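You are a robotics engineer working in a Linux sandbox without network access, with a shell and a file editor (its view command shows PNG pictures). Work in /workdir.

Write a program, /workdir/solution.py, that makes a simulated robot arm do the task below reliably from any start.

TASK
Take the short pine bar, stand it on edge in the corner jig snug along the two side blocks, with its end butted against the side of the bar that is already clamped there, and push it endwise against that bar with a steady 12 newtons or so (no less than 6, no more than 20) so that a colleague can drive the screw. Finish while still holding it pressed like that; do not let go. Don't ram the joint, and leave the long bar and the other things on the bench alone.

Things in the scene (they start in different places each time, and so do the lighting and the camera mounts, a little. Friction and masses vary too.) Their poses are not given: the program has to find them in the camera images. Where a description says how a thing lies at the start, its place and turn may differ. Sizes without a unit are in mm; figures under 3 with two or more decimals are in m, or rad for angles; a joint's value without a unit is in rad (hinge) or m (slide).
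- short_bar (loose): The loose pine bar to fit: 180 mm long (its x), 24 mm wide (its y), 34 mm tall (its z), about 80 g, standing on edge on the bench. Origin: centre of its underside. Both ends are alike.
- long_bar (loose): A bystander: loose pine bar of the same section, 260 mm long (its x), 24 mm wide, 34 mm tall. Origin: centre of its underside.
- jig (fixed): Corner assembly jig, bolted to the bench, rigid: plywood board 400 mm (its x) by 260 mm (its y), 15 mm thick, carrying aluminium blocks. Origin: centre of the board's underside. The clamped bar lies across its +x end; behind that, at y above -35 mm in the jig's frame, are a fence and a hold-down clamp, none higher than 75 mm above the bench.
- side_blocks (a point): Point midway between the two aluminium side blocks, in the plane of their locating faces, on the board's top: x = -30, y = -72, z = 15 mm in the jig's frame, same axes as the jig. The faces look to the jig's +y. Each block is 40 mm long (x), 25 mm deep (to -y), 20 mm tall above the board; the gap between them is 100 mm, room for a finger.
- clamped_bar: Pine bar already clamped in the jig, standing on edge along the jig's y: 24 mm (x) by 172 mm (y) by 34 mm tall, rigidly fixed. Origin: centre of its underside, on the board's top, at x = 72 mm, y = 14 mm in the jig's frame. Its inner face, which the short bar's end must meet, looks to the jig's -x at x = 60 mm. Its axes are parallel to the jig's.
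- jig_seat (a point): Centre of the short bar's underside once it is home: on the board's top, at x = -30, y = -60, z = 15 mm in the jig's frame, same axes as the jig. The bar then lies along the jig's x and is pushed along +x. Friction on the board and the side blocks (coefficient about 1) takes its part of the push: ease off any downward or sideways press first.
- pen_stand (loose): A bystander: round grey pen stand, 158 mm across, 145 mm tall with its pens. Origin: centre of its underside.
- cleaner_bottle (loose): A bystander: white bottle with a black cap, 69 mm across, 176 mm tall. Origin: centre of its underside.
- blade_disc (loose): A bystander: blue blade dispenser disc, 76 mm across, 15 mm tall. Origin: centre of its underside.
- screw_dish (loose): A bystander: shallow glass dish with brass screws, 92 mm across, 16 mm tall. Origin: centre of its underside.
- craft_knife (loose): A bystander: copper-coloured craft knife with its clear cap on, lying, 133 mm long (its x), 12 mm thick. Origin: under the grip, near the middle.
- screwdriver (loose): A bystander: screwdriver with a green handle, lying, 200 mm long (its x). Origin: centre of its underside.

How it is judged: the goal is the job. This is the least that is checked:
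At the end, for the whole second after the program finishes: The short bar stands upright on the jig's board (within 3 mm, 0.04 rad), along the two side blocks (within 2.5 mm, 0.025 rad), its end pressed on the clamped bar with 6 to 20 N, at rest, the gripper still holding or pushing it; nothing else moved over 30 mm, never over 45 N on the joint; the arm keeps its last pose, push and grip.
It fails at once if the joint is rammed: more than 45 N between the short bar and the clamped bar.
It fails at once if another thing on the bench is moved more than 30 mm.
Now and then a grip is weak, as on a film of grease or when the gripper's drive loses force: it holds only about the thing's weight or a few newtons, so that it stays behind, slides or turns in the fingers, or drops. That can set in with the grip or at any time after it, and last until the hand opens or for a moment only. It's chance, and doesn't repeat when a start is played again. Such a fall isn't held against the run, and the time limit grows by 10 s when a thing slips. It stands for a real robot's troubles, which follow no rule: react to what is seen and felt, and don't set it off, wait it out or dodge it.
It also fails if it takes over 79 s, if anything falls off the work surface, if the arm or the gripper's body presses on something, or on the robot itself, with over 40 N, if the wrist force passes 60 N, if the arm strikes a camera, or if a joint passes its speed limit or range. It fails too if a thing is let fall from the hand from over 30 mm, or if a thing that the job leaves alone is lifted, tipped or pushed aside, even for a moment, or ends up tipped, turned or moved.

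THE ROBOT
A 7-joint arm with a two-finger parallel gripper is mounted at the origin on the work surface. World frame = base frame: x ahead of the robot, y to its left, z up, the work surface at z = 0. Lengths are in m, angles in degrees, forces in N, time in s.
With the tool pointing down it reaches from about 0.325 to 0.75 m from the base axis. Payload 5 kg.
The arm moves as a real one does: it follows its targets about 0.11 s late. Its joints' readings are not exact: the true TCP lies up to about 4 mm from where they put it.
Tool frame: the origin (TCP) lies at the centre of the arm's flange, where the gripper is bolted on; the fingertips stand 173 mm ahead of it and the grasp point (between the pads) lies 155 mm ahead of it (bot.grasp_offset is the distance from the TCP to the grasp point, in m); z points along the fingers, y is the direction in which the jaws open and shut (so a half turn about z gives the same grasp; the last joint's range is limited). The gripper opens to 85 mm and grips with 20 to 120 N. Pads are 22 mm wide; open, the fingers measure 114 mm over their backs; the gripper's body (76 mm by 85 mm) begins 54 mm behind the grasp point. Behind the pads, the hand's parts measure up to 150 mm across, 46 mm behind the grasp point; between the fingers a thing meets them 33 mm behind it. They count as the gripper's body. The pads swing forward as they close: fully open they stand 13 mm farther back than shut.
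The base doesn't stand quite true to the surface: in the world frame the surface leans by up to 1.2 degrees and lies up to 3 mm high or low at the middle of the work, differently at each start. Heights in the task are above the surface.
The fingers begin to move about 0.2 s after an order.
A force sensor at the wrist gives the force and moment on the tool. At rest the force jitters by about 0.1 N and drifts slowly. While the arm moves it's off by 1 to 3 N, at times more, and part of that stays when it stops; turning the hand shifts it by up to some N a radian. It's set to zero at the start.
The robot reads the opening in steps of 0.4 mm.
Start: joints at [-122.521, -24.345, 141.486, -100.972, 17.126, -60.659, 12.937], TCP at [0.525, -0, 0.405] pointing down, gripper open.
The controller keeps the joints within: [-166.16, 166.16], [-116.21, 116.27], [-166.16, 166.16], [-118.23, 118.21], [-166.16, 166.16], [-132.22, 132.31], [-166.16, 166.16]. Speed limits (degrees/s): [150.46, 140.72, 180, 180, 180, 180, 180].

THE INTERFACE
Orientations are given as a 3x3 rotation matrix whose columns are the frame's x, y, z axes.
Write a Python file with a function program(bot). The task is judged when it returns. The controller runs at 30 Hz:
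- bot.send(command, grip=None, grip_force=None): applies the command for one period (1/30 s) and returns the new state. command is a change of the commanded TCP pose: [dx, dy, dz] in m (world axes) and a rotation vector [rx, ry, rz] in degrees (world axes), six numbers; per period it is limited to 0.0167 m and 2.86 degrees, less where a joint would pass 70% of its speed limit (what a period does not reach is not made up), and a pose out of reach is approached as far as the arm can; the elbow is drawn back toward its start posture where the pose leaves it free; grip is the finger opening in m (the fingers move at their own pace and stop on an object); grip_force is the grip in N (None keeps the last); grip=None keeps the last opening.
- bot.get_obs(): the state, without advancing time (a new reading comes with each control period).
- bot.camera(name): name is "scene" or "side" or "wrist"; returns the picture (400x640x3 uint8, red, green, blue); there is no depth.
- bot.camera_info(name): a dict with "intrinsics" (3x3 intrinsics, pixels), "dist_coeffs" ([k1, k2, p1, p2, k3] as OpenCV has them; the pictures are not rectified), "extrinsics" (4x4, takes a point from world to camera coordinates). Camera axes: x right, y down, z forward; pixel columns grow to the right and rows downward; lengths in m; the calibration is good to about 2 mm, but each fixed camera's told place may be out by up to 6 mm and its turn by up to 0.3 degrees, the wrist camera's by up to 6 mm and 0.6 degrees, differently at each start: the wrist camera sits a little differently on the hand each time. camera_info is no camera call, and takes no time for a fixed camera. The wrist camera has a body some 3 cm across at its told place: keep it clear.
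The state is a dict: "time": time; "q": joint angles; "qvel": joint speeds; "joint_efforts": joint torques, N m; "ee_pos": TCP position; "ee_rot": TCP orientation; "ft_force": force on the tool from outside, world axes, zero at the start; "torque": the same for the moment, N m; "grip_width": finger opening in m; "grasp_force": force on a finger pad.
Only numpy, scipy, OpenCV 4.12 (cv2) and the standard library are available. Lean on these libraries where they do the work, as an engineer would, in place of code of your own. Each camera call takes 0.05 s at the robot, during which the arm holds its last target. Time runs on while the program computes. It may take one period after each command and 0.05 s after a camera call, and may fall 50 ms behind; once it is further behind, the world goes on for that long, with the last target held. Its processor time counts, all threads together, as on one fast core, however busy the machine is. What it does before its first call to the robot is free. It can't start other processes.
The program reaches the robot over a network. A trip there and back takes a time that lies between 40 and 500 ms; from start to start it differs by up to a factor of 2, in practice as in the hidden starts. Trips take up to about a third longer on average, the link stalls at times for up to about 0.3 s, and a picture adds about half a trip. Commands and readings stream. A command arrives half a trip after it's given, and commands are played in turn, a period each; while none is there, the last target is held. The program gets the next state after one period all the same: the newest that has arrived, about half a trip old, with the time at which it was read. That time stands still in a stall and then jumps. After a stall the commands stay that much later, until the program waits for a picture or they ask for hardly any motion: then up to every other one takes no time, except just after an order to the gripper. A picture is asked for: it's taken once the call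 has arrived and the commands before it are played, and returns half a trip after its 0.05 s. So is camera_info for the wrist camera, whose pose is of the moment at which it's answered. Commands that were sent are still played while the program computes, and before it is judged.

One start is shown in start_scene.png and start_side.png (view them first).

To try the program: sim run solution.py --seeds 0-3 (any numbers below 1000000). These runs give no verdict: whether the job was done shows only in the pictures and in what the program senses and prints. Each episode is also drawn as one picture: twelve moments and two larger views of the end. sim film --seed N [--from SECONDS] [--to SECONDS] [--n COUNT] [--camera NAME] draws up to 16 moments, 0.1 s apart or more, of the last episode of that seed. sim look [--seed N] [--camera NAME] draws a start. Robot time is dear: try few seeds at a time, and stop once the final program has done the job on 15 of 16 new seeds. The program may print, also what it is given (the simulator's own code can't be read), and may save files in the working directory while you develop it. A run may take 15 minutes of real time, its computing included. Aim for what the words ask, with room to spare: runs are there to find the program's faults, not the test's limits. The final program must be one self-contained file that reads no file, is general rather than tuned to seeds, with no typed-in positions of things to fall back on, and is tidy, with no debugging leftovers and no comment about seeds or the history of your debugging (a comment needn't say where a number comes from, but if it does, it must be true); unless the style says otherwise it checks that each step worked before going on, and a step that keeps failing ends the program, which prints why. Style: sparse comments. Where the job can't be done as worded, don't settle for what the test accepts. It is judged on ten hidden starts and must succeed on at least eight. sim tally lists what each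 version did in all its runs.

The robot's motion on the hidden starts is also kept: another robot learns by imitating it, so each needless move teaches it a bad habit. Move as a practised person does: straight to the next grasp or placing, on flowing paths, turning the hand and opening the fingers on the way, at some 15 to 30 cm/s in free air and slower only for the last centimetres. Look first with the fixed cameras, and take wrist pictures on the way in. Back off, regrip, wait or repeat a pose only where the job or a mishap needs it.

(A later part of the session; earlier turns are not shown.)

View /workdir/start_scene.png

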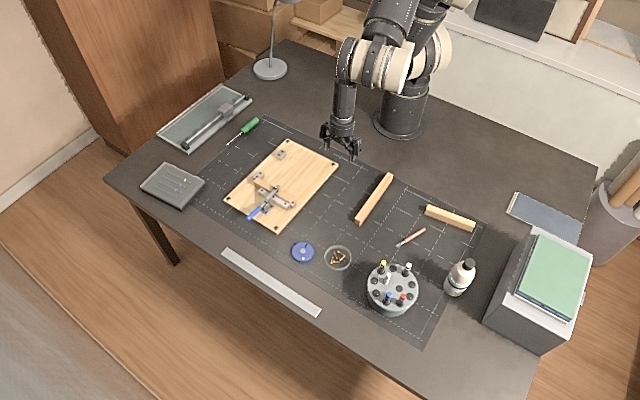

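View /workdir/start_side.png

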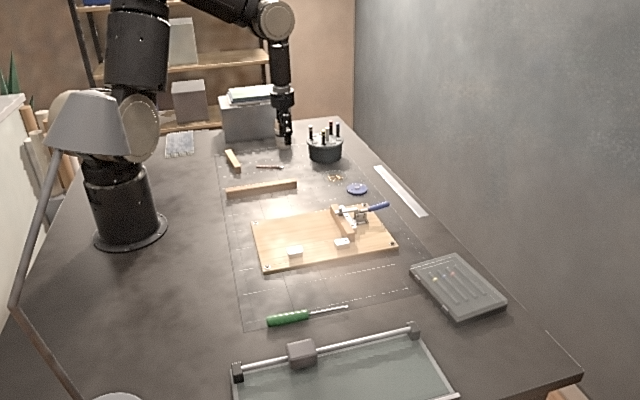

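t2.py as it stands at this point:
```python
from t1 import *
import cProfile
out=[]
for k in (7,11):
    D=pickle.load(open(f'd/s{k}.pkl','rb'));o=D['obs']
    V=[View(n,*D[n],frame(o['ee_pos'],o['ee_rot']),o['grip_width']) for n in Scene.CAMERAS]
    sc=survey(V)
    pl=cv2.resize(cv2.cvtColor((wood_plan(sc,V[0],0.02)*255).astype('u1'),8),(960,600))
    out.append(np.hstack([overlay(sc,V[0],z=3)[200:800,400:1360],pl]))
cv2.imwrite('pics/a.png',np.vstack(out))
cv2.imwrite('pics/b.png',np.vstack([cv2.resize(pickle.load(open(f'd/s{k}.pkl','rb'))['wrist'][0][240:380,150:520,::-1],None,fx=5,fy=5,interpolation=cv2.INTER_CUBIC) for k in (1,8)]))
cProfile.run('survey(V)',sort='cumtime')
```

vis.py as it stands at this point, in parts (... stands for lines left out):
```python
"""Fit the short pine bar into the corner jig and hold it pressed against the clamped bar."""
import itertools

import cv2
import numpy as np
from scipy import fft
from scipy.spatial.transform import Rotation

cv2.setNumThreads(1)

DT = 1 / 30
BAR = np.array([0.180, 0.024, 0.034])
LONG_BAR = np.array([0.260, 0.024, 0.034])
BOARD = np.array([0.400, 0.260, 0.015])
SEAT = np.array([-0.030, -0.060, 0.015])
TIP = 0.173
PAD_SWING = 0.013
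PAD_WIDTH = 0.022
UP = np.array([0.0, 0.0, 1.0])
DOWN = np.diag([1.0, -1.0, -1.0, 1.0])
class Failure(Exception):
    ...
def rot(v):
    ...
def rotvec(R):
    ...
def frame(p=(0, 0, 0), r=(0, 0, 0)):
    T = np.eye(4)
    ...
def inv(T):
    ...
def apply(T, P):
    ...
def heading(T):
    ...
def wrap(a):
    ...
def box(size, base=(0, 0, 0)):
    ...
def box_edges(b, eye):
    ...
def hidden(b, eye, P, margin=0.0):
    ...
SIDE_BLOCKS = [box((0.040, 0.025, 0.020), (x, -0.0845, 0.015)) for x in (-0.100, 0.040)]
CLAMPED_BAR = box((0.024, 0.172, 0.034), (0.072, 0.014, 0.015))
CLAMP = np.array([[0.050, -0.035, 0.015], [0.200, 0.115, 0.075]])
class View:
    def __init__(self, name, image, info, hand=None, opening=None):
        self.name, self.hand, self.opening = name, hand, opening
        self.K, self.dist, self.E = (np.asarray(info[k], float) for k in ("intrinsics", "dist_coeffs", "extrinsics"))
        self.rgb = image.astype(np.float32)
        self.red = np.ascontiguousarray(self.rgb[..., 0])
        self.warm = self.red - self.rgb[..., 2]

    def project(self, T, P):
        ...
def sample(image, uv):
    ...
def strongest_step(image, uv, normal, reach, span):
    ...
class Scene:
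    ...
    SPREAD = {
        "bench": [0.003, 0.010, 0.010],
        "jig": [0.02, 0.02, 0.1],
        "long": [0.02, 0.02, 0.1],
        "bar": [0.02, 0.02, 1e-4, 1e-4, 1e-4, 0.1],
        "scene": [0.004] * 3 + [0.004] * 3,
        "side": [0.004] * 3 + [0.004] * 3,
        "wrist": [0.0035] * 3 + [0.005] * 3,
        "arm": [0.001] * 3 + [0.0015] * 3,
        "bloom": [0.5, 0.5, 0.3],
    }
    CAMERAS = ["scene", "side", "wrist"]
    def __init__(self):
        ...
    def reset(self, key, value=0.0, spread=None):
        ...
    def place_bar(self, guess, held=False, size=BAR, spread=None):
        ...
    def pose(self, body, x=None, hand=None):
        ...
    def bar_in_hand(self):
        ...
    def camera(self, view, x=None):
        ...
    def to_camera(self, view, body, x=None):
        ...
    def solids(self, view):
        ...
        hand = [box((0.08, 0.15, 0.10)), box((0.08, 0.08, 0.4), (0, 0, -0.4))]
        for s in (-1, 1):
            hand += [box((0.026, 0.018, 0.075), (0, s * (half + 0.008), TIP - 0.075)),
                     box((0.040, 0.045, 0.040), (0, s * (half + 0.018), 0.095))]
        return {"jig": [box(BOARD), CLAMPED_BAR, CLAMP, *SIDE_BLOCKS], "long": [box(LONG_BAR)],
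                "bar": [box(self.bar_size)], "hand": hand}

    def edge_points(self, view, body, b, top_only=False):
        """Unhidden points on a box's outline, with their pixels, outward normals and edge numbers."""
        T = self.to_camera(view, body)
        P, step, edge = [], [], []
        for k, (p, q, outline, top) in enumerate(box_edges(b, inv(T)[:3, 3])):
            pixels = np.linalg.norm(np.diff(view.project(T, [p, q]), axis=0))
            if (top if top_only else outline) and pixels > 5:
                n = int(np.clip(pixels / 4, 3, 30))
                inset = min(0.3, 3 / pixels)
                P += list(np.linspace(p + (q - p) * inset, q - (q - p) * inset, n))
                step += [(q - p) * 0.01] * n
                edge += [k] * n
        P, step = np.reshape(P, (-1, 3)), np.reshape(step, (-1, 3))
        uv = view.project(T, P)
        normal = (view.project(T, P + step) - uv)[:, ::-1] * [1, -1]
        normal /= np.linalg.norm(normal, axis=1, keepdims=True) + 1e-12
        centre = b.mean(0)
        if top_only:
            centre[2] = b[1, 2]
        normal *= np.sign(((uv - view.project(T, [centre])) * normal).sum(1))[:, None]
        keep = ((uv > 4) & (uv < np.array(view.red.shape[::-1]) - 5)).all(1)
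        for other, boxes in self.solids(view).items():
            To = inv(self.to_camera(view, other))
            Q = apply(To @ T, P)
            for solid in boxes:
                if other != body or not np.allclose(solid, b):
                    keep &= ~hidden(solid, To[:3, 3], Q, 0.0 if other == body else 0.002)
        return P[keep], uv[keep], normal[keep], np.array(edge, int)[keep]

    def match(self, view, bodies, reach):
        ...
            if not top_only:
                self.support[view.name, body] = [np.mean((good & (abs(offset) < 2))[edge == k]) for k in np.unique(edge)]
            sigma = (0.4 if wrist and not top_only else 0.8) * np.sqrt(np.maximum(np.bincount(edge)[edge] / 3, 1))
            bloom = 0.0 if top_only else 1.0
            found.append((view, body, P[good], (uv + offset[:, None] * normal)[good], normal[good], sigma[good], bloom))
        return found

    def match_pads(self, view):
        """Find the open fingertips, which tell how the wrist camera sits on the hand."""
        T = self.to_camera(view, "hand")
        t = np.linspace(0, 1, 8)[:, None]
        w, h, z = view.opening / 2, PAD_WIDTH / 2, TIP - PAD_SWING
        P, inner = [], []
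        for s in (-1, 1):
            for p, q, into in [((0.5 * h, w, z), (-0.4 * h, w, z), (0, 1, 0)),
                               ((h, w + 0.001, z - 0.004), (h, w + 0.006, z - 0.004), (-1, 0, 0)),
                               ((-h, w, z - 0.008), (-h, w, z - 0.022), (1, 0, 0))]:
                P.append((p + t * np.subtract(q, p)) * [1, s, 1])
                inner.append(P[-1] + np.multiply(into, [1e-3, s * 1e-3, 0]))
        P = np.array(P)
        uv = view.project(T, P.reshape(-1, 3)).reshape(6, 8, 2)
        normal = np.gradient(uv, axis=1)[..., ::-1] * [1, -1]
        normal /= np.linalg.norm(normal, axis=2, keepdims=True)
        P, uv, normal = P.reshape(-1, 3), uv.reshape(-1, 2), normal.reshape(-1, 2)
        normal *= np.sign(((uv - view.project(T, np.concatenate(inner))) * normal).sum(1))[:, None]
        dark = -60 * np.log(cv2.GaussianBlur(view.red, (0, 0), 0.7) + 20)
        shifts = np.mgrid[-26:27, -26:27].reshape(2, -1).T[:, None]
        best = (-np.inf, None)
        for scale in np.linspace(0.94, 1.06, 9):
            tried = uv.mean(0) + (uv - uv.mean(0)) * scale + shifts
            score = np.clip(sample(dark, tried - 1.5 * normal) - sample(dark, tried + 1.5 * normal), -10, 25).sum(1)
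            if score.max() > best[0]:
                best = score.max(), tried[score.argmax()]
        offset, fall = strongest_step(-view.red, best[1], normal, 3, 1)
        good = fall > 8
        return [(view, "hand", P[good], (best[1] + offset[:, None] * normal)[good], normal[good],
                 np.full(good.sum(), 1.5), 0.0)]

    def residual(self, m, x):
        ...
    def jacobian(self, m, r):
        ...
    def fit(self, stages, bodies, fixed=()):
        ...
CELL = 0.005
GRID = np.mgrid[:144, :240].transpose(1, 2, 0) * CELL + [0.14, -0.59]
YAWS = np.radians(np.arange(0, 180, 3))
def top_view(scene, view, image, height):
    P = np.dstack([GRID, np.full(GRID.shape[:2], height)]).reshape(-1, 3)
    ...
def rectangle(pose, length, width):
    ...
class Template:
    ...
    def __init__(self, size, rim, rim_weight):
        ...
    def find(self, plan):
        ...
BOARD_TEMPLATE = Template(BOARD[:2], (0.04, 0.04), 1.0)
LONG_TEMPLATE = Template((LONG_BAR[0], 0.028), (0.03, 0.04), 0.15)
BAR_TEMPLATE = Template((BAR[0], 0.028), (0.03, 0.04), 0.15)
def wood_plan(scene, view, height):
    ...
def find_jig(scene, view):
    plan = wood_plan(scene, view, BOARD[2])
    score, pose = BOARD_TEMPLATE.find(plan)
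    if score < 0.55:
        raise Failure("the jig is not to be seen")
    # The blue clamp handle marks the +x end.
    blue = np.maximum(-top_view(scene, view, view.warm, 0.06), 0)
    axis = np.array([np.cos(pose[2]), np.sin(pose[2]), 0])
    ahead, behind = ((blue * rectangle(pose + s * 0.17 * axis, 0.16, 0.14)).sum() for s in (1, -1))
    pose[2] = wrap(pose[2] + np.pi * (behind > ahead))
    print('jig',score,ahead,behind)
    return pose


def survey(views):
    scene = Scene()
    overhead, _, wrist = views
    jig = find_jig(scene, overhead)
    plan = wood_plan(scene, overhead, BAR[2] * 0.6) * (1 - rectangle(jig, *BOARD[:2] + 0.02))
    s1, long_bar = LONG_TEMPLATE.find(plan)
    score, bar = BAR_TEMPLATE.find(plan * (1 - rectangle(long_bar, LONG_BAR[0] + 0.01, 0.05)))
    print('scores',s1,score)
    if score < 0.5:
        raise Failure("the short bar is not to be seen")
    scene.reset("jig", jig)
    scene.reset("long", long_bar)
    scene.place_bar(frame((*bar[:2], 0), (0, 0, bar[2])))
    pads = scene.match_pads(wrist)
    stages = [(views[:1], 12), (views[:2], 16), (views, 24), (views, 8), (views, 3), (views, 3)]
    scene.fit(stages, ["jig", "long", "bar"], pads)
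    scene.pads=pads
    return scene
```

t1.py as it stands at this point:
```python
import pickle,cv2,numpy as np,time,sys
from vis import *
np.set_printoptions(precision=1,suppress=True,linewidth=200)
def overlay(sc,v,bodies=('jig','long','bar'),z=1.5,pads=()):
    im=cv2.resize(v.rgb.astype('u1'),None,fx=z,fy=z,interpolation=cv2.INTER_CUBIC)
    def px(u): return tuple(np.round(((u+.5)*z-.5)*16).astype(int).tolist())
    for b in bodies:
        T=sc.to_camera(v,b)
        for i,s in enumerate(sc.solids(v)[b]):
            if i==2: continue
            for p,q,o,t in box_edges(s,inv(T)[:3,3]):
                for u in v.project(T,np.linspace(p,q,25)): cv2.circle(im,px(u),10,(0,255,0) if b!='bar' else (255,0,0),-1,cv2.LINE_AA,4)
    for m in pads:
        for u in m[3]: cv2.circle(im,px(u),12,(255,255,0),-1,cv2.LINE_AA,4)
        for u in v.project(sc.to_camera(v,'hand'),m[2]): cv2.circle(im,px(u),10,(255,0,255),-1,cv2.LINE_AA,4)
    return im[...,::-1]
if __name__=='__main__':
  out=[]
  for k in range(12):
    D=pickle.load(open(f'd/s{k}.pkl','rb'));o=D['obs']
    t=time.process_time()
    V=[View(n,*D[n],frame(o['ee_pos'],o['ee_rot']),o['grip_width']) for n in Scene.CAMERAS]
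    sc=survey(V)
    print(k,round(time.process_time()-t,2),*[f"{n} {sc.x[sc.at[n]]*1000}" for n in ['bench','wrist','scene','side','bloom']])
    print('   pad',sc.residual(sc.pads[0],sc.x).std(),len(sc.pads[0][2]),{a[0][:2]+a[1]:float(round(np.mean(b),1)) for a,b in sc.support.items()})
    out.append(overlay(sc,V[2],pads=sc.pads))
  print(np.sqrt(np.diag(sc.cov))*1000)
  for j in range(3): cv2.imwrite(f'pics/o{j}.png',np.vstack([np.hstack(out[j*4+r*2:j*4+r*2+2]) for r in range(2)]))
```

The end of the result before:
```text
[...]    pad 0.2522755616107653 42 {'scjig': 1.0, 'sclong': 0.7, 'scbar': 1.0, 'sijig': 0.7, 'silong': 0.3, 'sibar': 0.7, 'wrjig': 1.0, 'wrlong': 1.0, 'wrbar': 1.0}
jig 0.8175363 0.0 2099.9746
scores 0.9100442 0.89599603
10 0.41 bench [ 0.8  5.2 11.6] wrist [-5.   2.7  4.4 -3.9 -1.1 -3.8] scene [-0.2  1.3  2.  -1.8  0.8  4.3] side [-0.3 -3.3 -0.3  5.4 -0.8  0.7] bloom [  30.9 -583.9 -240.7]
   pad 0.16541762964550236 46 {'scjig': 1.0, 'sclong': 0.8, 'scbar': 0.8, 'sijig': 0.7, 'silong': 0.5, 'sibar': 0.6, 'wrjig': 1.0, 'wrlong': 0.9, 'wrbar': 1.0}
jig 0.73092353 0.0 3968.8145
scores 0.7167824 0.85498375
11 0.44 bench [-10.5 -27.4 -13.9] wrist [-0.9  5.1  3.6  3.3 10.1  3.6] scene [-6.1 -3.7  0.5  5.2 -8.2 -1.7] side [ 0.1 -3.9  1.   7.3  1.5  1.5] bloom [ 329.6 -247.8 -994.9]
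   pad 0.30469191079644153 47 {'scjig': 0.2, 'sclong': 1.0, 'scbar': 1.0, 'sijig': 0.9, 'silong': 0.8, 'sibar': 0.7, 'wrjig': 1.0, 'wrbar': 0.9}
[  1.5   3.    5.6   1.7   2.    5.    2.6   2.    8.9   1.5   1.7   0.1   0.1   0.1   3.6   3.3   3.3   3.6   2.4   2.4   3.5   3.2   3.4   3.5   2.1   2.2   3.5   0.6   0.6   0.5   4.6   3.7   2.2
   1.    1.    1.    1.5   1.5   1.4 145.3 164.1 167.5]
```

```bash
cd /workdir; cat > t2.py <<'E'
from t1 import *
out=[]
for k in (11,1):
    D=pickle.load(open(f'd/s{k}.pkl','rb'));o=D['obs']
    V=[View(n,*D[n],frame(o['ee_pos'],o['ee_rot']),o['grip_width']) for n in Scene.CAMERAS]
    sc=survey(V)
    out.append(np.hstack([overlay(sc,V[1],z=4)[550:1150,700:1660],overlay(sc,V[2])]))
cv2.imwrite('pics/a.png',np.vstack(out))
E
OMP_NUM_THREADS=1 python3 t2.py
```

View /workdir/pics/a.png

```text
jig 0.73092353 0.0 3968.8145
scores 0.7167824 0.85498375
jig 0.79896414 0.0 2052.917
scores 0.88597894 0.879874
```

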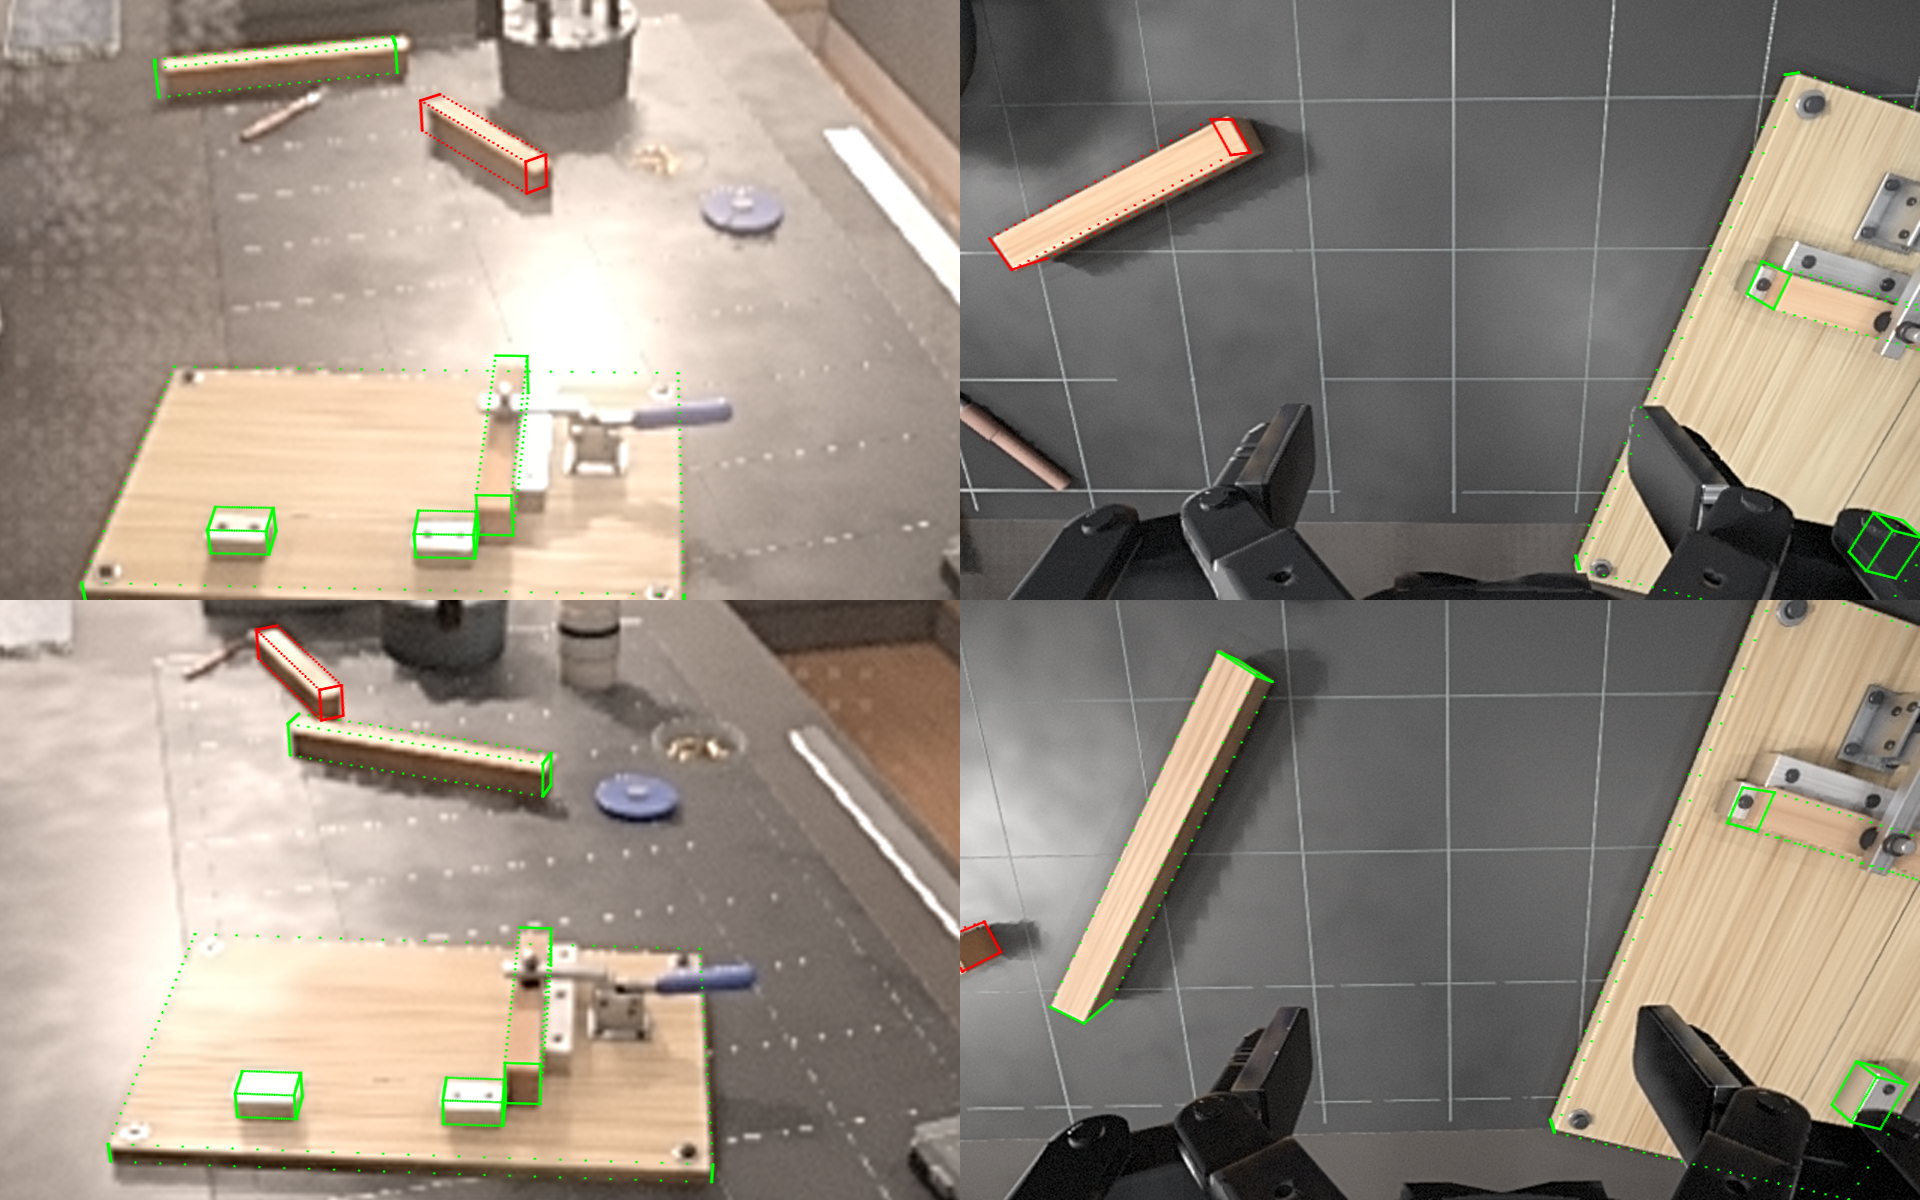

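```bash
cd /workdir; python3 - <<'E'
s=open('vis.py').read()
s=s.replace('''        self.warm = self.red - self.rgb[..., 2]
''','''        self.warm = self.red - self.rgb[..., 2]
        self.tint = np.minimum(400 * self.warm / (cv2.GaussianBlur(self.red, (0, 0), 1.5) + 25), 110)
''')
a=s.index('    def edge_points');b=s.index('    def match_pads')
s=s[:a]+'''    def edge_points(self, view, body, b):
        """Points along a box's unhidden edges: place, pixel, outward normal, edge number, on outline, on top."""
        T = self.to_camera(view, body)
        rows = [np.zeros((0, 9))]
        for k, (p, q, outline, top) in enumerate(box_edges(b, inv(T)[:3, 3])):
            pixels = np.linalg.norm(np.diff(view.project(T, [p, q]), axis=0))
            if (outline or top) and pixels > 5:
                n = int(np.clip(pixels / 4, 3, 30))
                t = np.linspace(min(0.3, 3 / pixels), 1 - min(0.3, 3 / pixels), n)[:, None]
                rows.append(np.hstack([p + t * (q - p), np.tile([*(q - p) / 100, k, outline, top], (n, 1))]))
        rows = np.vstack(rows)
        P, edge, outline, top = rows[:, :3], rows[:, 6].astype(int), rows[:, 7] > 0, rows[:, 8] > 0
        uv = view.project(T, P)
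        normal = (view.project(T, P + rows[:, 3:6]) - uv)[:, ::-1] * [1, -1]
        normal /= np.linalg.norm(normal, axis=1, keepdims=True) + 1e-12
        inside = b.mean(0) + top[:, None] * UP * (b[1, 2] - b[0, 2]) / 2
        normal *= np.sign(((uv - view.project(T, inside)) * normal).sum(1))[:, None]
        keep = ((uv > 4) & (uv < np.array(view.red.shape[::-1]) - 5)).all(1)
        for other, boxes in self.solids(view).items():
            To = inv(self.to_camera(view, other))
            Q = apply(To @ T, P)
            for solid in boxes:
                if other != body or (solid != b).any():
                    keep &= ~hidden(solid, To[:3, 3], Q, 0.0 if other == body else 0.002)
        return [a[keep] for a in (P, uv, normal, edge, outline, top)]

    def match_wood(self, view, body, reach):
        """Far off, seek the outline by its colour; close up, every edge by its brightness."""
        b = self.solids(view)[body][0]
        P, uv, normal, edge, outline, top = self.edge_points(view, body, b)
        if not len(P):
            return []
        if reach > 3:
            offset, fall = strongest_step(view.tint, uv, normal, reach, 2)
            good, sigma, bloom = outline & (fall > 18), 1.0, 0.0
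            offset -= 0.7
        else:
            offset, fall = strongest_step(view.red, uv, normal, reach, 1)
            # Across a narrow side face, the top and bottom edges can be taken for each other.
            twin = P.copy()
            twin[:, 2] = np.where(top, b[0, 2], b[1, 2])
            across = ((view.project(self.to_camera(view, body), twin) - uv) * normal).sum(1)
            alone = (outline & top) | (abs(across) < 1) | ((abs(across) > 2.5) & (abs(offset) < abs(offset - across)))
            good, sigma, bloom = alone & (fall > 14), 0.4, 1.0
            self.support[view.name, body] = [np.mean((good & (abs(offset) < 2))[edge == k]) for k in np.unique(edge)]
        sigma = (sigma if view.name == "wrist" else 1.2) * np.sqrt(np.maximum(np.bincount(edge)[edge] / 3, 1))
        return [(view, body, P[good], (uv + offset[:, None] * normal)[good], normal[good], sigma[good], bloom)]

    def match_block(self, view, b, reach):
        P, uv, normal, edge, _, top = self.edge_points(view, "jig", b)
        if not len(P):
            return []
        offset, fall = strongest_step(-view.warm, uv, normal, reach, 2)
        good = top & (fall > 12)
        sigma = np.sqrt(np.maximum(np.bincount(edge)[edge] / 3, 1))
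        return [(view, "jig", P[good], (uv + offset[:, None] * normal)[good], normal[good], sigma[good], 0.0)]

    def match(self, view, bodies, reach):
        if view.name != "wrist" and reach > 3:
            reach = max(4, reach // 3)
        found = [m for body in bodies for m in self.match_wood(view, body, reach)]
        if view.name == "wrist" and "jig" in bodies and reach <= 8:
            found += [m for b in SIDE_BLOCKS for m in self.match_block(view, b, reach)]
        return found

'''+s[b:]
s=s.replace("    print('jig',score,ahead,behind)\n","").replace("    print('scores',s1,score)\n","")
open('vis.py','w').write(s)
E
OMP_NUM_THREADS=1 python3 t1.py; python3 t2.py
```

View /workdir/pics/a.png

```text
0 0.41 bench [ 0.8  3.2 19. ] wrist [-5.2  2.5  0.5 -5.8 -1.6 -3. ] scene [-0.7  2.5 -0.4 -3.1 -0.4  0.4] side [ 1.6  0.8  0.6 -1.5  3.   0.6] bloom [146.2   0.6 -76.3]
   pad 0.352269085404042 40 {'scjig': 0.7, 'sclong': 0.8, 'scbar': 0.8, 'sijig': 0.5, 'silong': 0.9, 'sibar': 1.0, 'wrjig': 1.0, 'wrlong': 1.0}
1 0.41 bench [ 0.5 12.3  7.6] wrist [ 0.8  3.8 -0.2 -2.9 -2.2 -3.9] scene [ 0.2 -1.7  0.4  1.9  0.8 -0.6] side [ 1.  -0.1  0.6  0.7  2.3  0.5] bloom [221.3 400.6 -71.6]
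   pad 0.2518995129287424 48 {'scjig': 0.2, 'sclong': 0.9, 'scbar': 1.0, 'sijig': 0.6, 'silong': 0.5, 'sibar': 0.6, 'wrjig': 1.0, 'wrlong': 0.7, 'wrbar': 0.3}
2 0.41 bench [-1.4 10.8  1.1] wrist [-0.5  4.3  2.3 -3.9  1.8  4.8] scene [ 1.4  2.1  1.  -3.4  2.7  0.6] side [ 2.1 -0.4  0.7  2.2  0.8 -1.9] bloom [ 85.4 -43.8   4.9]
   pad 0.37890251054178814 43 {'scjig': 0.3, 'sclong': 0.8, 'scbar': 0.9, 'sijig': 0.7, 'silong': 0.5, 'sibar': 0.7, 'wrjig': 1.0, 'wrlong': 1.0, 'wrbar': 1.0}
3 0.44 bench [-4.8  6.8 -9.2] wrist [-1.   1.  -2.1 -0.4 -1.5 -2.3] scene [-1.5  1.8  0.1 -2.2 -1.9  1.7] side [ 1.2  1.7  0.7 -1.6  1.8 -0.6] bloom [233.1 -51.4 -30.2]
   pad 0.2732564834292309 47 {'scjig': 0.3, 'sclong': 0.7, 'scbar': 1.0, 'sijig': 0.7, 'silong': 0.5, 'sibar': 0.5, 'wrjig': 0.5, 'wrlong': 0.8, 'wrbar': 0.9}
4 0.42 bench [ 2.6 -3.  15. ] wrist [-1.6 -2.1  4.8 -3.   1.4 -4.6] scene [-0.6 -0.5 -0.7  1.1 -0.4  1.6] side [-0.5  0.5  0.5  0.6  0.1  0.5] bloom [244.8 219.1 -34.3]
   pad 0.17280375015546615 39 {'scjig': 0.3, 'sclong': 0.8, 'scbar': 0.7, 'sijig': 0.6, 'silong': 0.4, 'sibar': 0.6, 'wrjig': 1.0, 'wrlong': 0.8, 'wrbar': 0.9}
5 0.42 bench [-1.7 14.8  8.5] wrist [ 0.1 -4.   1.9 -1.2  1.6  2.8] scene [-1.6  0.  -0.6  0.4 -2.3  0.5] side [-0.  -0.  -0.3  2.9  1.   1.6] bloom [ 119.8  204.5 -174.6]
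   pad 0.5484776120532673 47 {'scjig': 0.3, 'sclong': 0.8, 'scbar': 0.9, 'sijig': 0.8, 'silong': 0.8, 'sibar': 0.9, 'wrjig': 1.0, 'wrlong': 0.9, 'wrbar': 1.0}
6 0.41 bench [ 1.3  1.2 17. ] wrist [ 0.4  1.3 -3.4 -5.7 -0.1 -3.2] scene [-1.9  1.1  0.5 -1.6 -2.1  0.4] side [ 1.1 -1.5  0.9  2.   3.2  1.1] bloom [  63.7    4.7 -173.5]
   pad 0.2450862172837519 48 {'scjig': 0.2, 'sclong': 0.8, 'scbar': 0.7, 'sijig': 0.8, 'silong': 0.8, 'sibar': 0.6, 'wrjig': 0.6, 'wrlong': 1.0, 'wrbar': 0.8}
7 0.42 bench [ 0.4 -2.3 13.5] wrist [ 0.5  1.  -0.8 -2.8  3.6 -1.5] scene [ 1.3  1.6 -1.  -1.7  2.3  1.8] side [-1.6 -0.4 -0.1  1.2 -2.4  1.1] bloom [ 114.2   73.4 -189.4]
   pad 0.326841126848374 42 {'scjig': 0.3, 'sclong': 0.7, 'scbar': 0.9, 'sijig': 0.4, 'silong': 0.6, 'sibar': 0.8, 'wrjig': 0.3, 'wrlong': 0.7, 'wrbar': 0.9}
8 0.45 bench [-0.5 -5.4 11.4] wrist [-3.6  1.7 -0.3 -5.4  2.4  4.4] scene [-1.8  2.  -0.4 -2.7 -2.2  2.3] side [ 0.7  1.9 -0.9 -1.3  0.4  0.2] bloom [ 196.4  302.5 -126.7]
   pad 0.3258185188004402 48 {'scjig': 0.4, 'sclong': 0.7, 'scbar': 0.8, 'sijig': 0.4, 'silong': 0.6, 'sibar': 0.5, 'wrjig': 1.0, 'wrlong': 0.7, 'wrbar': 1.0}
9 0.4 bench [-1.4 10.5  1.9] wrist [-2.9  1.1 -0.8 -1.  -0.7 -2.7] scene [ 0.5  0.4  0.2 -0.6  1.6  0.7] side [-0.8 -0.3  0.5  1.4 -1.1 -0.1] bloom [130.4 145.5 -78.8]
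   pad 0.30826829407944994 42 {'scjig': 0.2, 'sclong': 0.6, 'scbar': 0.8, 'sijig': 0.6, 'silong': 0.4, 'sibar': 0.4, 'wrjig': 0.7, 'wrlong': 1.0, 'wrbar': 0.4}
10 0.42 bench [ 0.9  3.7 22.1] wrist [-5.   2.5  4.5 -5.8 -0.6 -3.3] scene [-0.4  1.9  0.8 -2.2  0.1  1.8] side [-0.8 -2.2  0.8  3.7 -0.2  0.7] bloom [225.2  45.9 -32.6]
   pad 0.15566979355405708 46 {'scjig': 0.3, 'sclong': 0.6, 'scbar': 0.8, 'sijig': 0.8, 'silong': 0.5, 'sibar': 0.5, 'wrjig': 0.7, 'wrlong': 0.8, 'wrbar': 1.0}
11 0.36 bench [-4.4 -6.2 -2.1] wrist [-0.3  4.4  3.6 -1.6  5.7  3.9] scene [-1.6 -0.3  0.6  0.1 -1.9  0.2] side [ 0.1 -1.3  0.6  3.1  1.4  0.4] bloom [ 188.3  215.6 -182.9]
   pad 0.32936875415737693 47 {'scjig': 0.2, 'sclong': 1.0, 'scbar': 1.0, 'sijig': 0.8, 'silong': 0.6, 'sibar': 0.5, 'wrjig': 1.0, 'wrbar': 0.8}
[  1.5   3.3   5.7   1.7   2.1   5.1   3.4   2.2  11.8   1.4   1.7   0.1   0.1   0.1   3.8   3.3   3.3   3.7   2.4   2.4   3.8   3.2   3.4   3.7   2.2   2.5   3.7   0.6   0.6   0.5   4.5   3.8   2.4
   1.    1.    1.    1.5   1.5   1.5 189.1 212.5 147.5]
```

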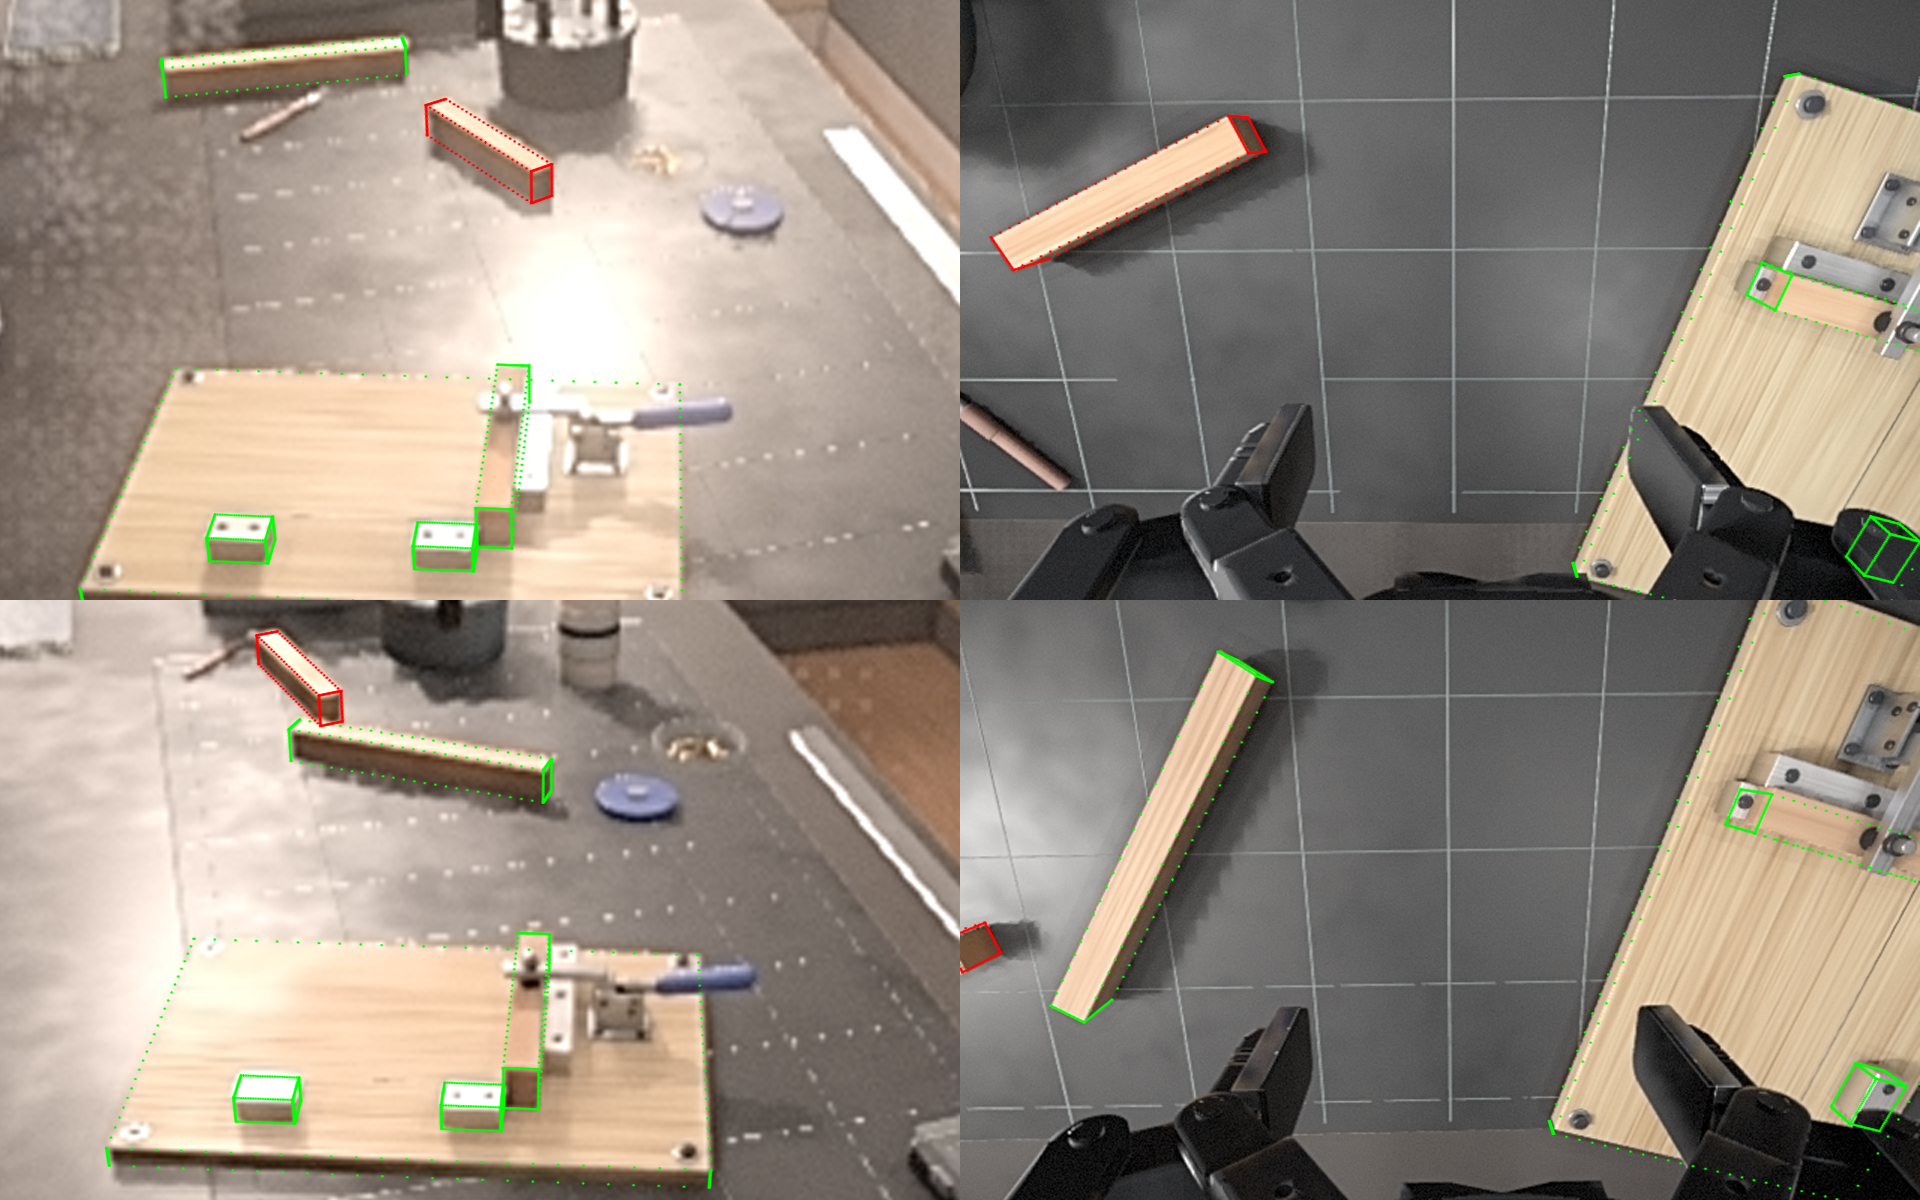

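```bash
cd /workdir; cat > arm.py <<'E'


# ---------------------------------------------------------------- motion

class Arm:
    def __init__(self, bot):
        self.bot = bot
        self.obs = bot.get_obs()
        self.target = self.hand
        self.mount = bot.camera_info("wrist")
        self.mount_hand = self.hand
        self.log=[];self.tag=''

    @property
    def hand(self):
        return frame(self.obs["ee_pos"], self.obs["ee_rot"])

    def step(self, target=None, grip=None, force=None):
        target = self.target if target is None else target
        turn = np.degrees(rotvec(target[:3, :3] @ self.target[:3, :3].T))
        self.obs = self.bot.send([*(target - self.target)[:3, 3], *turn], grip=grip, grip_force=force)
        self.target = target
        self.log.append((self.tag,self.obs,target))

    def look(self, name):
        image = self.bot.camera(name)
        self.obs = self.bot.get_obs()
        if name == "wrist":
            info = dict(self.mount, extrinsics=self.mount["extrinsics"] @ self.mount_hand @ inv(self.hand))
        else:
            info = self.bot.camera_info(name)
        return View(name, image, info, self.hand, self.obs["grip_width"])

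    def move(self, goal, via=(), speed=0.25, grip=None):
        start = self.target
        P = np.array([start[:3, 3], *via, goal[:3, 3]])
        u = np.linspace(0, 1, 100)
        curve = BPoly(P[:, None], [0, 1])(u)
        arc = np.append(0, np.cumsum(np.linalg.norm(np.diff(curve, axis=0), axis=1)))
        turn = rotvec(goal[:3, :3] @ start[:3, :3].T)
        T = max(1.6 * arc[-1] / speed, 1.6 * np.linalg.norm(turn) / 1.1, np.sqrt(6 * arc[-1] / 0.8), 0.2)
        n = int(T / DT) + 1
        for t in np.arange(1, n + 1) / n:
            s = (1 - np.cos(np.pi * t)) / 2
            p = [np.interp(s * arc[-1], arc, c) for c in curve.T]
            self.step(frame(p, rot(turn * s) @ start[:3, :3]), grip)
E
cat > exp.py <<'E'

import pickle,os
def program(bot):
    arm=Arm(bot);pics=[]
    try: run(arm,pics)
    finally: pickle.dump((arm.log,[dict(v.__dict__) for v in pics]),open(f'/workdir/d/e{len(os.listdir("/workdir/d"))}.pkl','wb'))
def run(arm,pics):
    np.set_printoptions(precision=2,suppress=True,linewidth=200)
    V=[arm.look(n) for n in Scene.CAMERAS];pics+=V
    sc=survey(V)
    def show(): print(arm.obs['time'],*[f"{n} {sc.x[sc.at[n]]*1000}" for n in ['bench','wrist','jig','bar','arm']],sc.support)
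    show()
    hold=frame((0,0,TIP+0.009))@DOWN
    flip=np.eye(4)
    if abs(wrap(heading(sc.pose('bar'))-0.1))>np.pi/2: flip=frame(r=(0,0,np.pi))
    arm.tag='go'
    arm.move(sc.pose('bar')@flip@frame((0,0,0.10))@hold,grip=0.046)
    v=arm.look('wrist');pics.append(v)
    sc.fit([([v],r) for r in (16,8,3,3)],['bar','long']);show()
    arm.tag='down'
    g=sc.pose('bar')@flip@hold
    arm.move(g,via=[g[:3,3]+UP*.06])
    arm.tag='close'
    for i in range(35): arm.step(grip=0,force=80)
    print(arm.obs['grip_width'],arm.obs['grasp_force'])
    sc.place_bar(inv(hold),True,spread=[.002,.0003,.002,.002,.005,.002])
    seat=sc.pose('jig')@frame(SEAT)
    g=seat@frame((-.015,.01,.05))@hold
    arm.tag='carry'
    arm.move(g,via=[arm.target[:3,3]+UP*.15,g[:3,3]+UP*.06])
    v=arm.look('wrist');pics.append(v)
    sc.fit([([v],r) for r in (8,3,3)],['jig']);show()
    seat=sc.pose('jig')@frame(SEAT)
    arm.tag='lower'
    p=np.array([-.005,.004,.004])
    arm.move(seat@frame(p)@hold)
    def wait(n):
        for i in range(n): arm.step()
    wait(25)
    F=lambda: seat[:3,:3].T@arm.obs['ft_force']
    for ax,sg,lim in ((2,-1,8),(1,-1,8),(0,1,13)):
        f0=F();arm.tag=f'touch{ax}'
        for i in range(200):
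            p[ax]+=sg*0.002*DT
            arm.step(seat@frame(p)@hold)
            if -sg*(F()-f0)[ax]>lim: break
        arm.tag=f'wait{ax}';wait(25);print(p*1000,F()-f0)
        if ax:
            arm.tag=f'back{ax}'
            for i in range(100):
                p[ax]-=sg*0.001*DT
                arm.step(seat@frame(p)@hold)
                if -sg*(F()-f0)[ax]<1.5: break
            wait(15);print(p*1000,F()-f0)
    pics.append(arm.look('wrist'))
    arm.log.append(seat)
E
sed -i 's/^from scipy import fft/from scipy import fft\nfrom scipy.interpolate import BPoly/' vis.py
cat vis.py arm.py exp.py > e1.py; sim run e1.py --seeds 3-4; ls d pics
```

```text
seed 3: stopped at 9.54 s: the force at the wrist passed 60 N (9.54 s, 0.33 s of it while the program computed)
  peaks (forces smoothed over 0.04 s; joint_speed as a share of its limit): {'wrist_N': 60.76, 'joint_speed': 0.32}
  printed:
    0.5833 bench [-4.88  7.03 -9.06] wrist [-0.98  1.   -2.07 -0.45 -1.74 -2.25] jig [ 501.34 -231.48   56.99] bar [ 2.25 11.   -0.01 -0.   -0.   16.5 ] arm [ 0.28  0.03 -0.37 -0.22  0.09  0.2 ] {('scene', 'jig'): [np.float64(1.0), np.float64(0.0), np.float64(0.0), np.float64(0.8), np.float64(0.0), np.float64(0.0)], ('scene', 'long'): [np.float64(1.0), np.float64(0.0), np.float64(1.0), np.float64(0.3333333333333333), np.float64(1.0), np.float64(1.0), np.float64(0.3333333333333333), np.float64(1.0)], ('scene', 'bar'): [np.float64(1.0), np.float64(1.0), np.float64(1.0), np.float64(1.0), np.float64(1.0), np.float64(1.0), np.float64(1.0)], ('side', 'jig'): [np.float64(0.0), np.float64(1.0), np.float64(0.42105263157894735), np.float64(1.0), np.float64(1.0), np.float64(1.0)], ('side', 'long'): [np.float64(0.6111111111111112), np.float64(0.2777777777777778), np.float64(1.0), np.float64(0.6666666666666666), np.float64(0.0)], ('side', 'bar'): [np.float64(1.0), np.float64(0.0), np.float64(1.0), np.float64(0.0), np.float64(1.0), np.float64(1.0), np.float64(0.0), np.float64(0.3333333333333333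)], ('wrist', 'jig'): [np.float64(1.0), np.float64(0.0)], ('wrist', 'long'): [np.float64(1.0), np.float64(0.07692307692307693), np.float64(1.0), np.float64(0.8), np.float64(1.0), np.float64(0.6666666666666666)], ('wrist', 'bar'): [np.float64(1.0), np.float64(1.0), np.float64(1.0), np.float64(1.0), np.float64(1.0), np.float64(1.0), np.float64(0.0), np.float64(1.0)]}
    3.0 bench [ -5.6    8.94 -10.48] wrist [-1.02  0.8  -1.91 -2.2  -1.56 -2.65] jig [ 502.68 -230.77   54.66] bar [ 2.54  8.98  0.01 -0.   -0.   15.19] arm [ 0.47  0.97 -0.34 -0.32  0.22 -1.67] {('scene', 'jig'): [np.float64(1.0), np.float64(0.0), np.float64(0.0), np.float64(0.8), np.float64(0.0), np.float64(0.0)], ('scene', 'long'): [np.float64(1.0), np.float64(0.0), np.float64(1.0), np.float64(0.3333333333333333), np.float64(1.0), np.float64(1.0), np.float64(0.3333333333333333), np.float64(1.0)], ('scene', 'bar'): [np.float64(1.0), np.float64(1.0), np.float64(1.0), np.float64(1.0), np.float64(1.0), np.float64(1.0), np.float64(1.0)], ('side', 'jig'): [np.float64(0.0), np.float64(1.0), np.float64(0.42105263157894735), np.float64(1.0), np.float64(1.0), np.float64(1.0)], ('side', 'long'): [np.float64(0.6111111111111112), np.float64(0.2777777777777778), np.float64(1.0), np.float64(0.6666666666666666), np.float64(0.0)], ('side', 'bar'): [np.float64(1.0), np.float64(0.0), np.float64(1.0), np.float64(0.0), np.float64(1.0), np.float64(1.0), np.float64(0.0), np.float64(0.3333333333333333)], ('wrist', 'jig'): [np.float64(1.0), np.float64(0.0)], ('wrist', 'long'): [np.float64(1.0), np.float64(0.0), np.float64(1.0), np.float64(0.8), np.float64(1.0), np.float64(0.8)], ('wrist', 'bar'): [np.float64(1.0), np.float64(1.0), np.float64(1.0)]}
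    0.02262 78.30027937889099
    8.825 bench [-5.96 11.66 -9.8 ] wrist [-1.24  0.95 -1.95 -1.15 -0.46 -3.68] jig [ 499.81 -229.75   54.99] bar [0. 0. 0. 0. 0. 0.] arm [ 0.55  1.32 -0.45 -1.15  0.52  0.58] {('scene', 'jig'): [np.float64(1.0), np.float64(0.0), np.float64(0.0), np.float64(0.8), np.float64(0.0), np.float64(0.0)], ('scene', 'long'): [np.float64(1.0), np.float64(0.0), np.float64(1.0), np.float64(0.3333333333333333), np.float64(1.0), np.float64(1.0), np.float64(0.3333333333333333), np.float64(1.0)], ('scene', 'bar'): [np.float64(1.0), np.float64(1.0), np.float64(1.0), np.float64(1.0), np.float64(1.0), np.float64(1.0), np.float64(1.0)], ('side', 'jig'): [np.float64(0.0), np.float64(1.0), np.float64(0.42105263157894735), np.float64(1.0), np.float64(1.0), np.float64(1.0)], ('side', 'long'): [np.float64(0.6111111111111112), np.float64(0.2777777777777778), np.float64(1.0), np.float64(0.6666666666666666), np.float64(0.0)], ('side', 'bar'): [np.float64(1.0), np.float64(0.0), np.float64(1.0), np.float64(0.0), np.float64(1.0), np.float64(1.0), np.float64(0.0), np.float64(0.3333333333333333)], ('wrist', 'jig'): [np.float64(1.0), np.float64(1.0)], ('wrist', 'long'): [np.float64(1.0), np.float64(0.0), np.float64(1.0), np.float64(0.8), np.float64(1.0), np.float64(0.8)], ('wrist', 'bar'): [np.float64(1.0), np.float64(1.0), np.float64(1.0)]}
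seed 4: ran (26.38 s, 0.76 s of it while the program computed)
  peaks (forces smoothed over 0.04 s; joint_speed as a share of its limit): {'wrist_N': 33.88, 'joint_speed': 0.2}
  printed:
    0.7083 bench [ 2.62 -2.82 14.87] wrist [-1.58 -2.05  4.8  -2.97  1.43 -4.42] jig [ 601.31 -120.59 -241.75] bar [ 5.83 -5.26 -0.    0.   -0.   13.22] arm [-0.04  0.03  0.28  0.13  0.34  0.36] {('scene', 'jig'): [np.float64(1.0), np.float64(0.0), np.float64(0.0), np.float64(1.0), np.float64(0.0), np.float64(0.0)], ('scene', 'long'): [np.float64(1.0), np.float64(0.0), np.float64(1.0), np.float64(0.3333333333333333), np.float64(1.0), np.float64(1.0), np.float64(1.0)], ('scene', 'bar'): [np.float64(0.0), np.float64(1.0), np.float64(1.0), np.float64(1.0), np.float64(1.0), np.float64(0.0), np.float64(0.3333333333333333), np.float64(1.0)], ('side', 'jig'): [np.float64(0.0), np.float64(1.0), np.float64(0.6111111111111112), np.float64(0.3), np.float64(1.0)], ('side', 'long'): [np.float64(1.0), np.float64(0.0), np.float64(1.0), np.float64(0.0), np.float64(0.0)], ('side', 'bar'): [np.float64(0.0), np.float64(1.0), np.float64(1.0), np.float64(0.0), np.float64(1.0), np.float64(1.0), np.float64(0.0), np.float64(0.6666666666666666)], ('wrist', 'jig'): [np.float64(1.0), np.float64(1.0)], ('wrist', 'long'): [np.float64(1.0), np.float64(1.0), np.float64(1.0), np.float64(1.0), np.float64(0.0)], ('wrist', 'bar'): [np.float64(0.9523809523809523), np.float64(1.0), np.float64(1.0), np.float64(1.0), np.float64(0.5)]}
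    3.25 bench [ 2.61 -2.75 18.83] wrist [-1.84 -2.25  4.9  -5.4   2.47 -6.89] jig [ 603.04 -120.7  -246.02] bar [ 6.78 -8.    0.    0.    0.   23.62] arm [-0.46 -0.85 -0.32  0.17 -0.33  1.32] {('scene', 'jig'): [np.float64(1.0), np.float64(0.0), np.float64(0.0), np.float64(1.0), np.float64(0.0), np.float64(0.0)], ('scene', 'long'): [np.float64(1.0), np.float64(0.0), np.float64(1.0), np.float64(0.3333333333333333), np.float64(1.0), np.float64(1.0), np.float64(1.0)], ('scene', 'bar'): [np.float64(0.0), np.float64(1.0), np.float64(1.0), np.float64(1.0), np.float64(1.0), np.float64(0.0), np.float64(0.3333333333333333), np.float64(1.0)], ('side', 'jig'): [np.float64(0.0), np.float64(1.0), np.float64(0.6111111111111112), np.float64(0.3), np.float64(1.0)], ('side', 'long'): [np.float64(1.0), np.float64(0.0), np.float64(1.0), np.float64(0.0), np.float64(0.0)], ('side', 'bar'): [np.float64(0.0), np.float64(1.0), np.float64(1.0), np.float64(0.0), np.float64(1.0), np.float64(1.0), np.float64(0.0), np.float64(0.6666666666666666)], ('wrist', 'jig'): [np.float64(1.0), np.float64(1.0)], ('wrist', 'long'): [np.float64(1.0)], ('wrist', 'bar'): [np.float64(1.0), np.float64(1.0), np.float64(1.0)]}
    0.02262 79.42938208580017
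    8.65 bench [ 2.7  -0.01 17.51] wrist [-1.94 -2.23  4.93 -5.49  2.99 -7.37] jig [ 602.5  -119.91 -247.05] bar [0. 0. 0. 0. 0. 0.] arm [ 0.57  0.46 -0.24 -0.68  0.19 -0.25] {('scene', 'jig'): [np.float64(1.0), np.float64(0.0), np.float64(0.0), np.float64(1.0), np.float64(0.0), np.float64(0.0)], ('scene', 'long'): [np.float64(1.0), np.float64(0.0), np.float64(1.0), np.float64(0.3333333333333333), np.float64(1.0), np.float64(1.0), np.float64(1.0)], ('scene', 'bar'): [np.float64(0.0), np.float64(1.0), np.float64(1.0), np.float64(1.0), np.float64(1.0), np.float64(0.0), np.float64(0.3333333333333333), np.float64(1.0)], ('side', 'jig'): [np.float64(0.0), np.float64(1.0), np.float64(0.6111111111111112), np.float64(0.3), np.float64(1.0)], ('side', 'long'): [np.float64(1.0), np.float64(0.0), np.float64(1.0), np.float64(0.0), np.float64(0.0)], ('side', 'bar'): [np.float64(0.0), np.float64(1.0), np.float64(1.0), np.float64(0.0), np.float64(1.0), np.float64(1.0), np.float64(0.0), np.float64(0.6666666666666666)], ('wrist', 'jig'): [np.float64(1.0), np.float64(1.0)], ('wrist', 'long'): [np.float64(1.0)], ('wrist', 'bar'): [np.float64(1.0), np.float64(1.0), np.float64(1.0)]}
    [-5.    4.    0.47] [-5.81  1.66 20.68]
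    [-5.    4.    1.47] [0.16 0.64 0.12]
    [-5.   -2.13  1.47] [-0.8  10.61  1.54]
    [-5.    0.2   1.47] [-0.32 -0.53  0.06]
    [0.8  0.2  1.47] [-18.65   2.58  15.83]
seed 3 drawn, picture: /workdir/pics/film_14_3.png
seed 4 drawn, picture: /workdir/pics/film_14_4.png
2 run
d:
e12.pkl
e13.pkl
s0.pkl
s1.pkl
s10.pkl
s11.pkl
s2.pkl
s3.pkl
s4.pkl
s5.pkl
s6.pkl
s7.pkl
s8.pkl
s9.pkl

pics:
a.png
all_scene.png
all_side.png
all_wrist.png
b.png
c.png
film_14_3.png
film_14_4.png
look_1.png
o0.png
o1.png
o2.png
```

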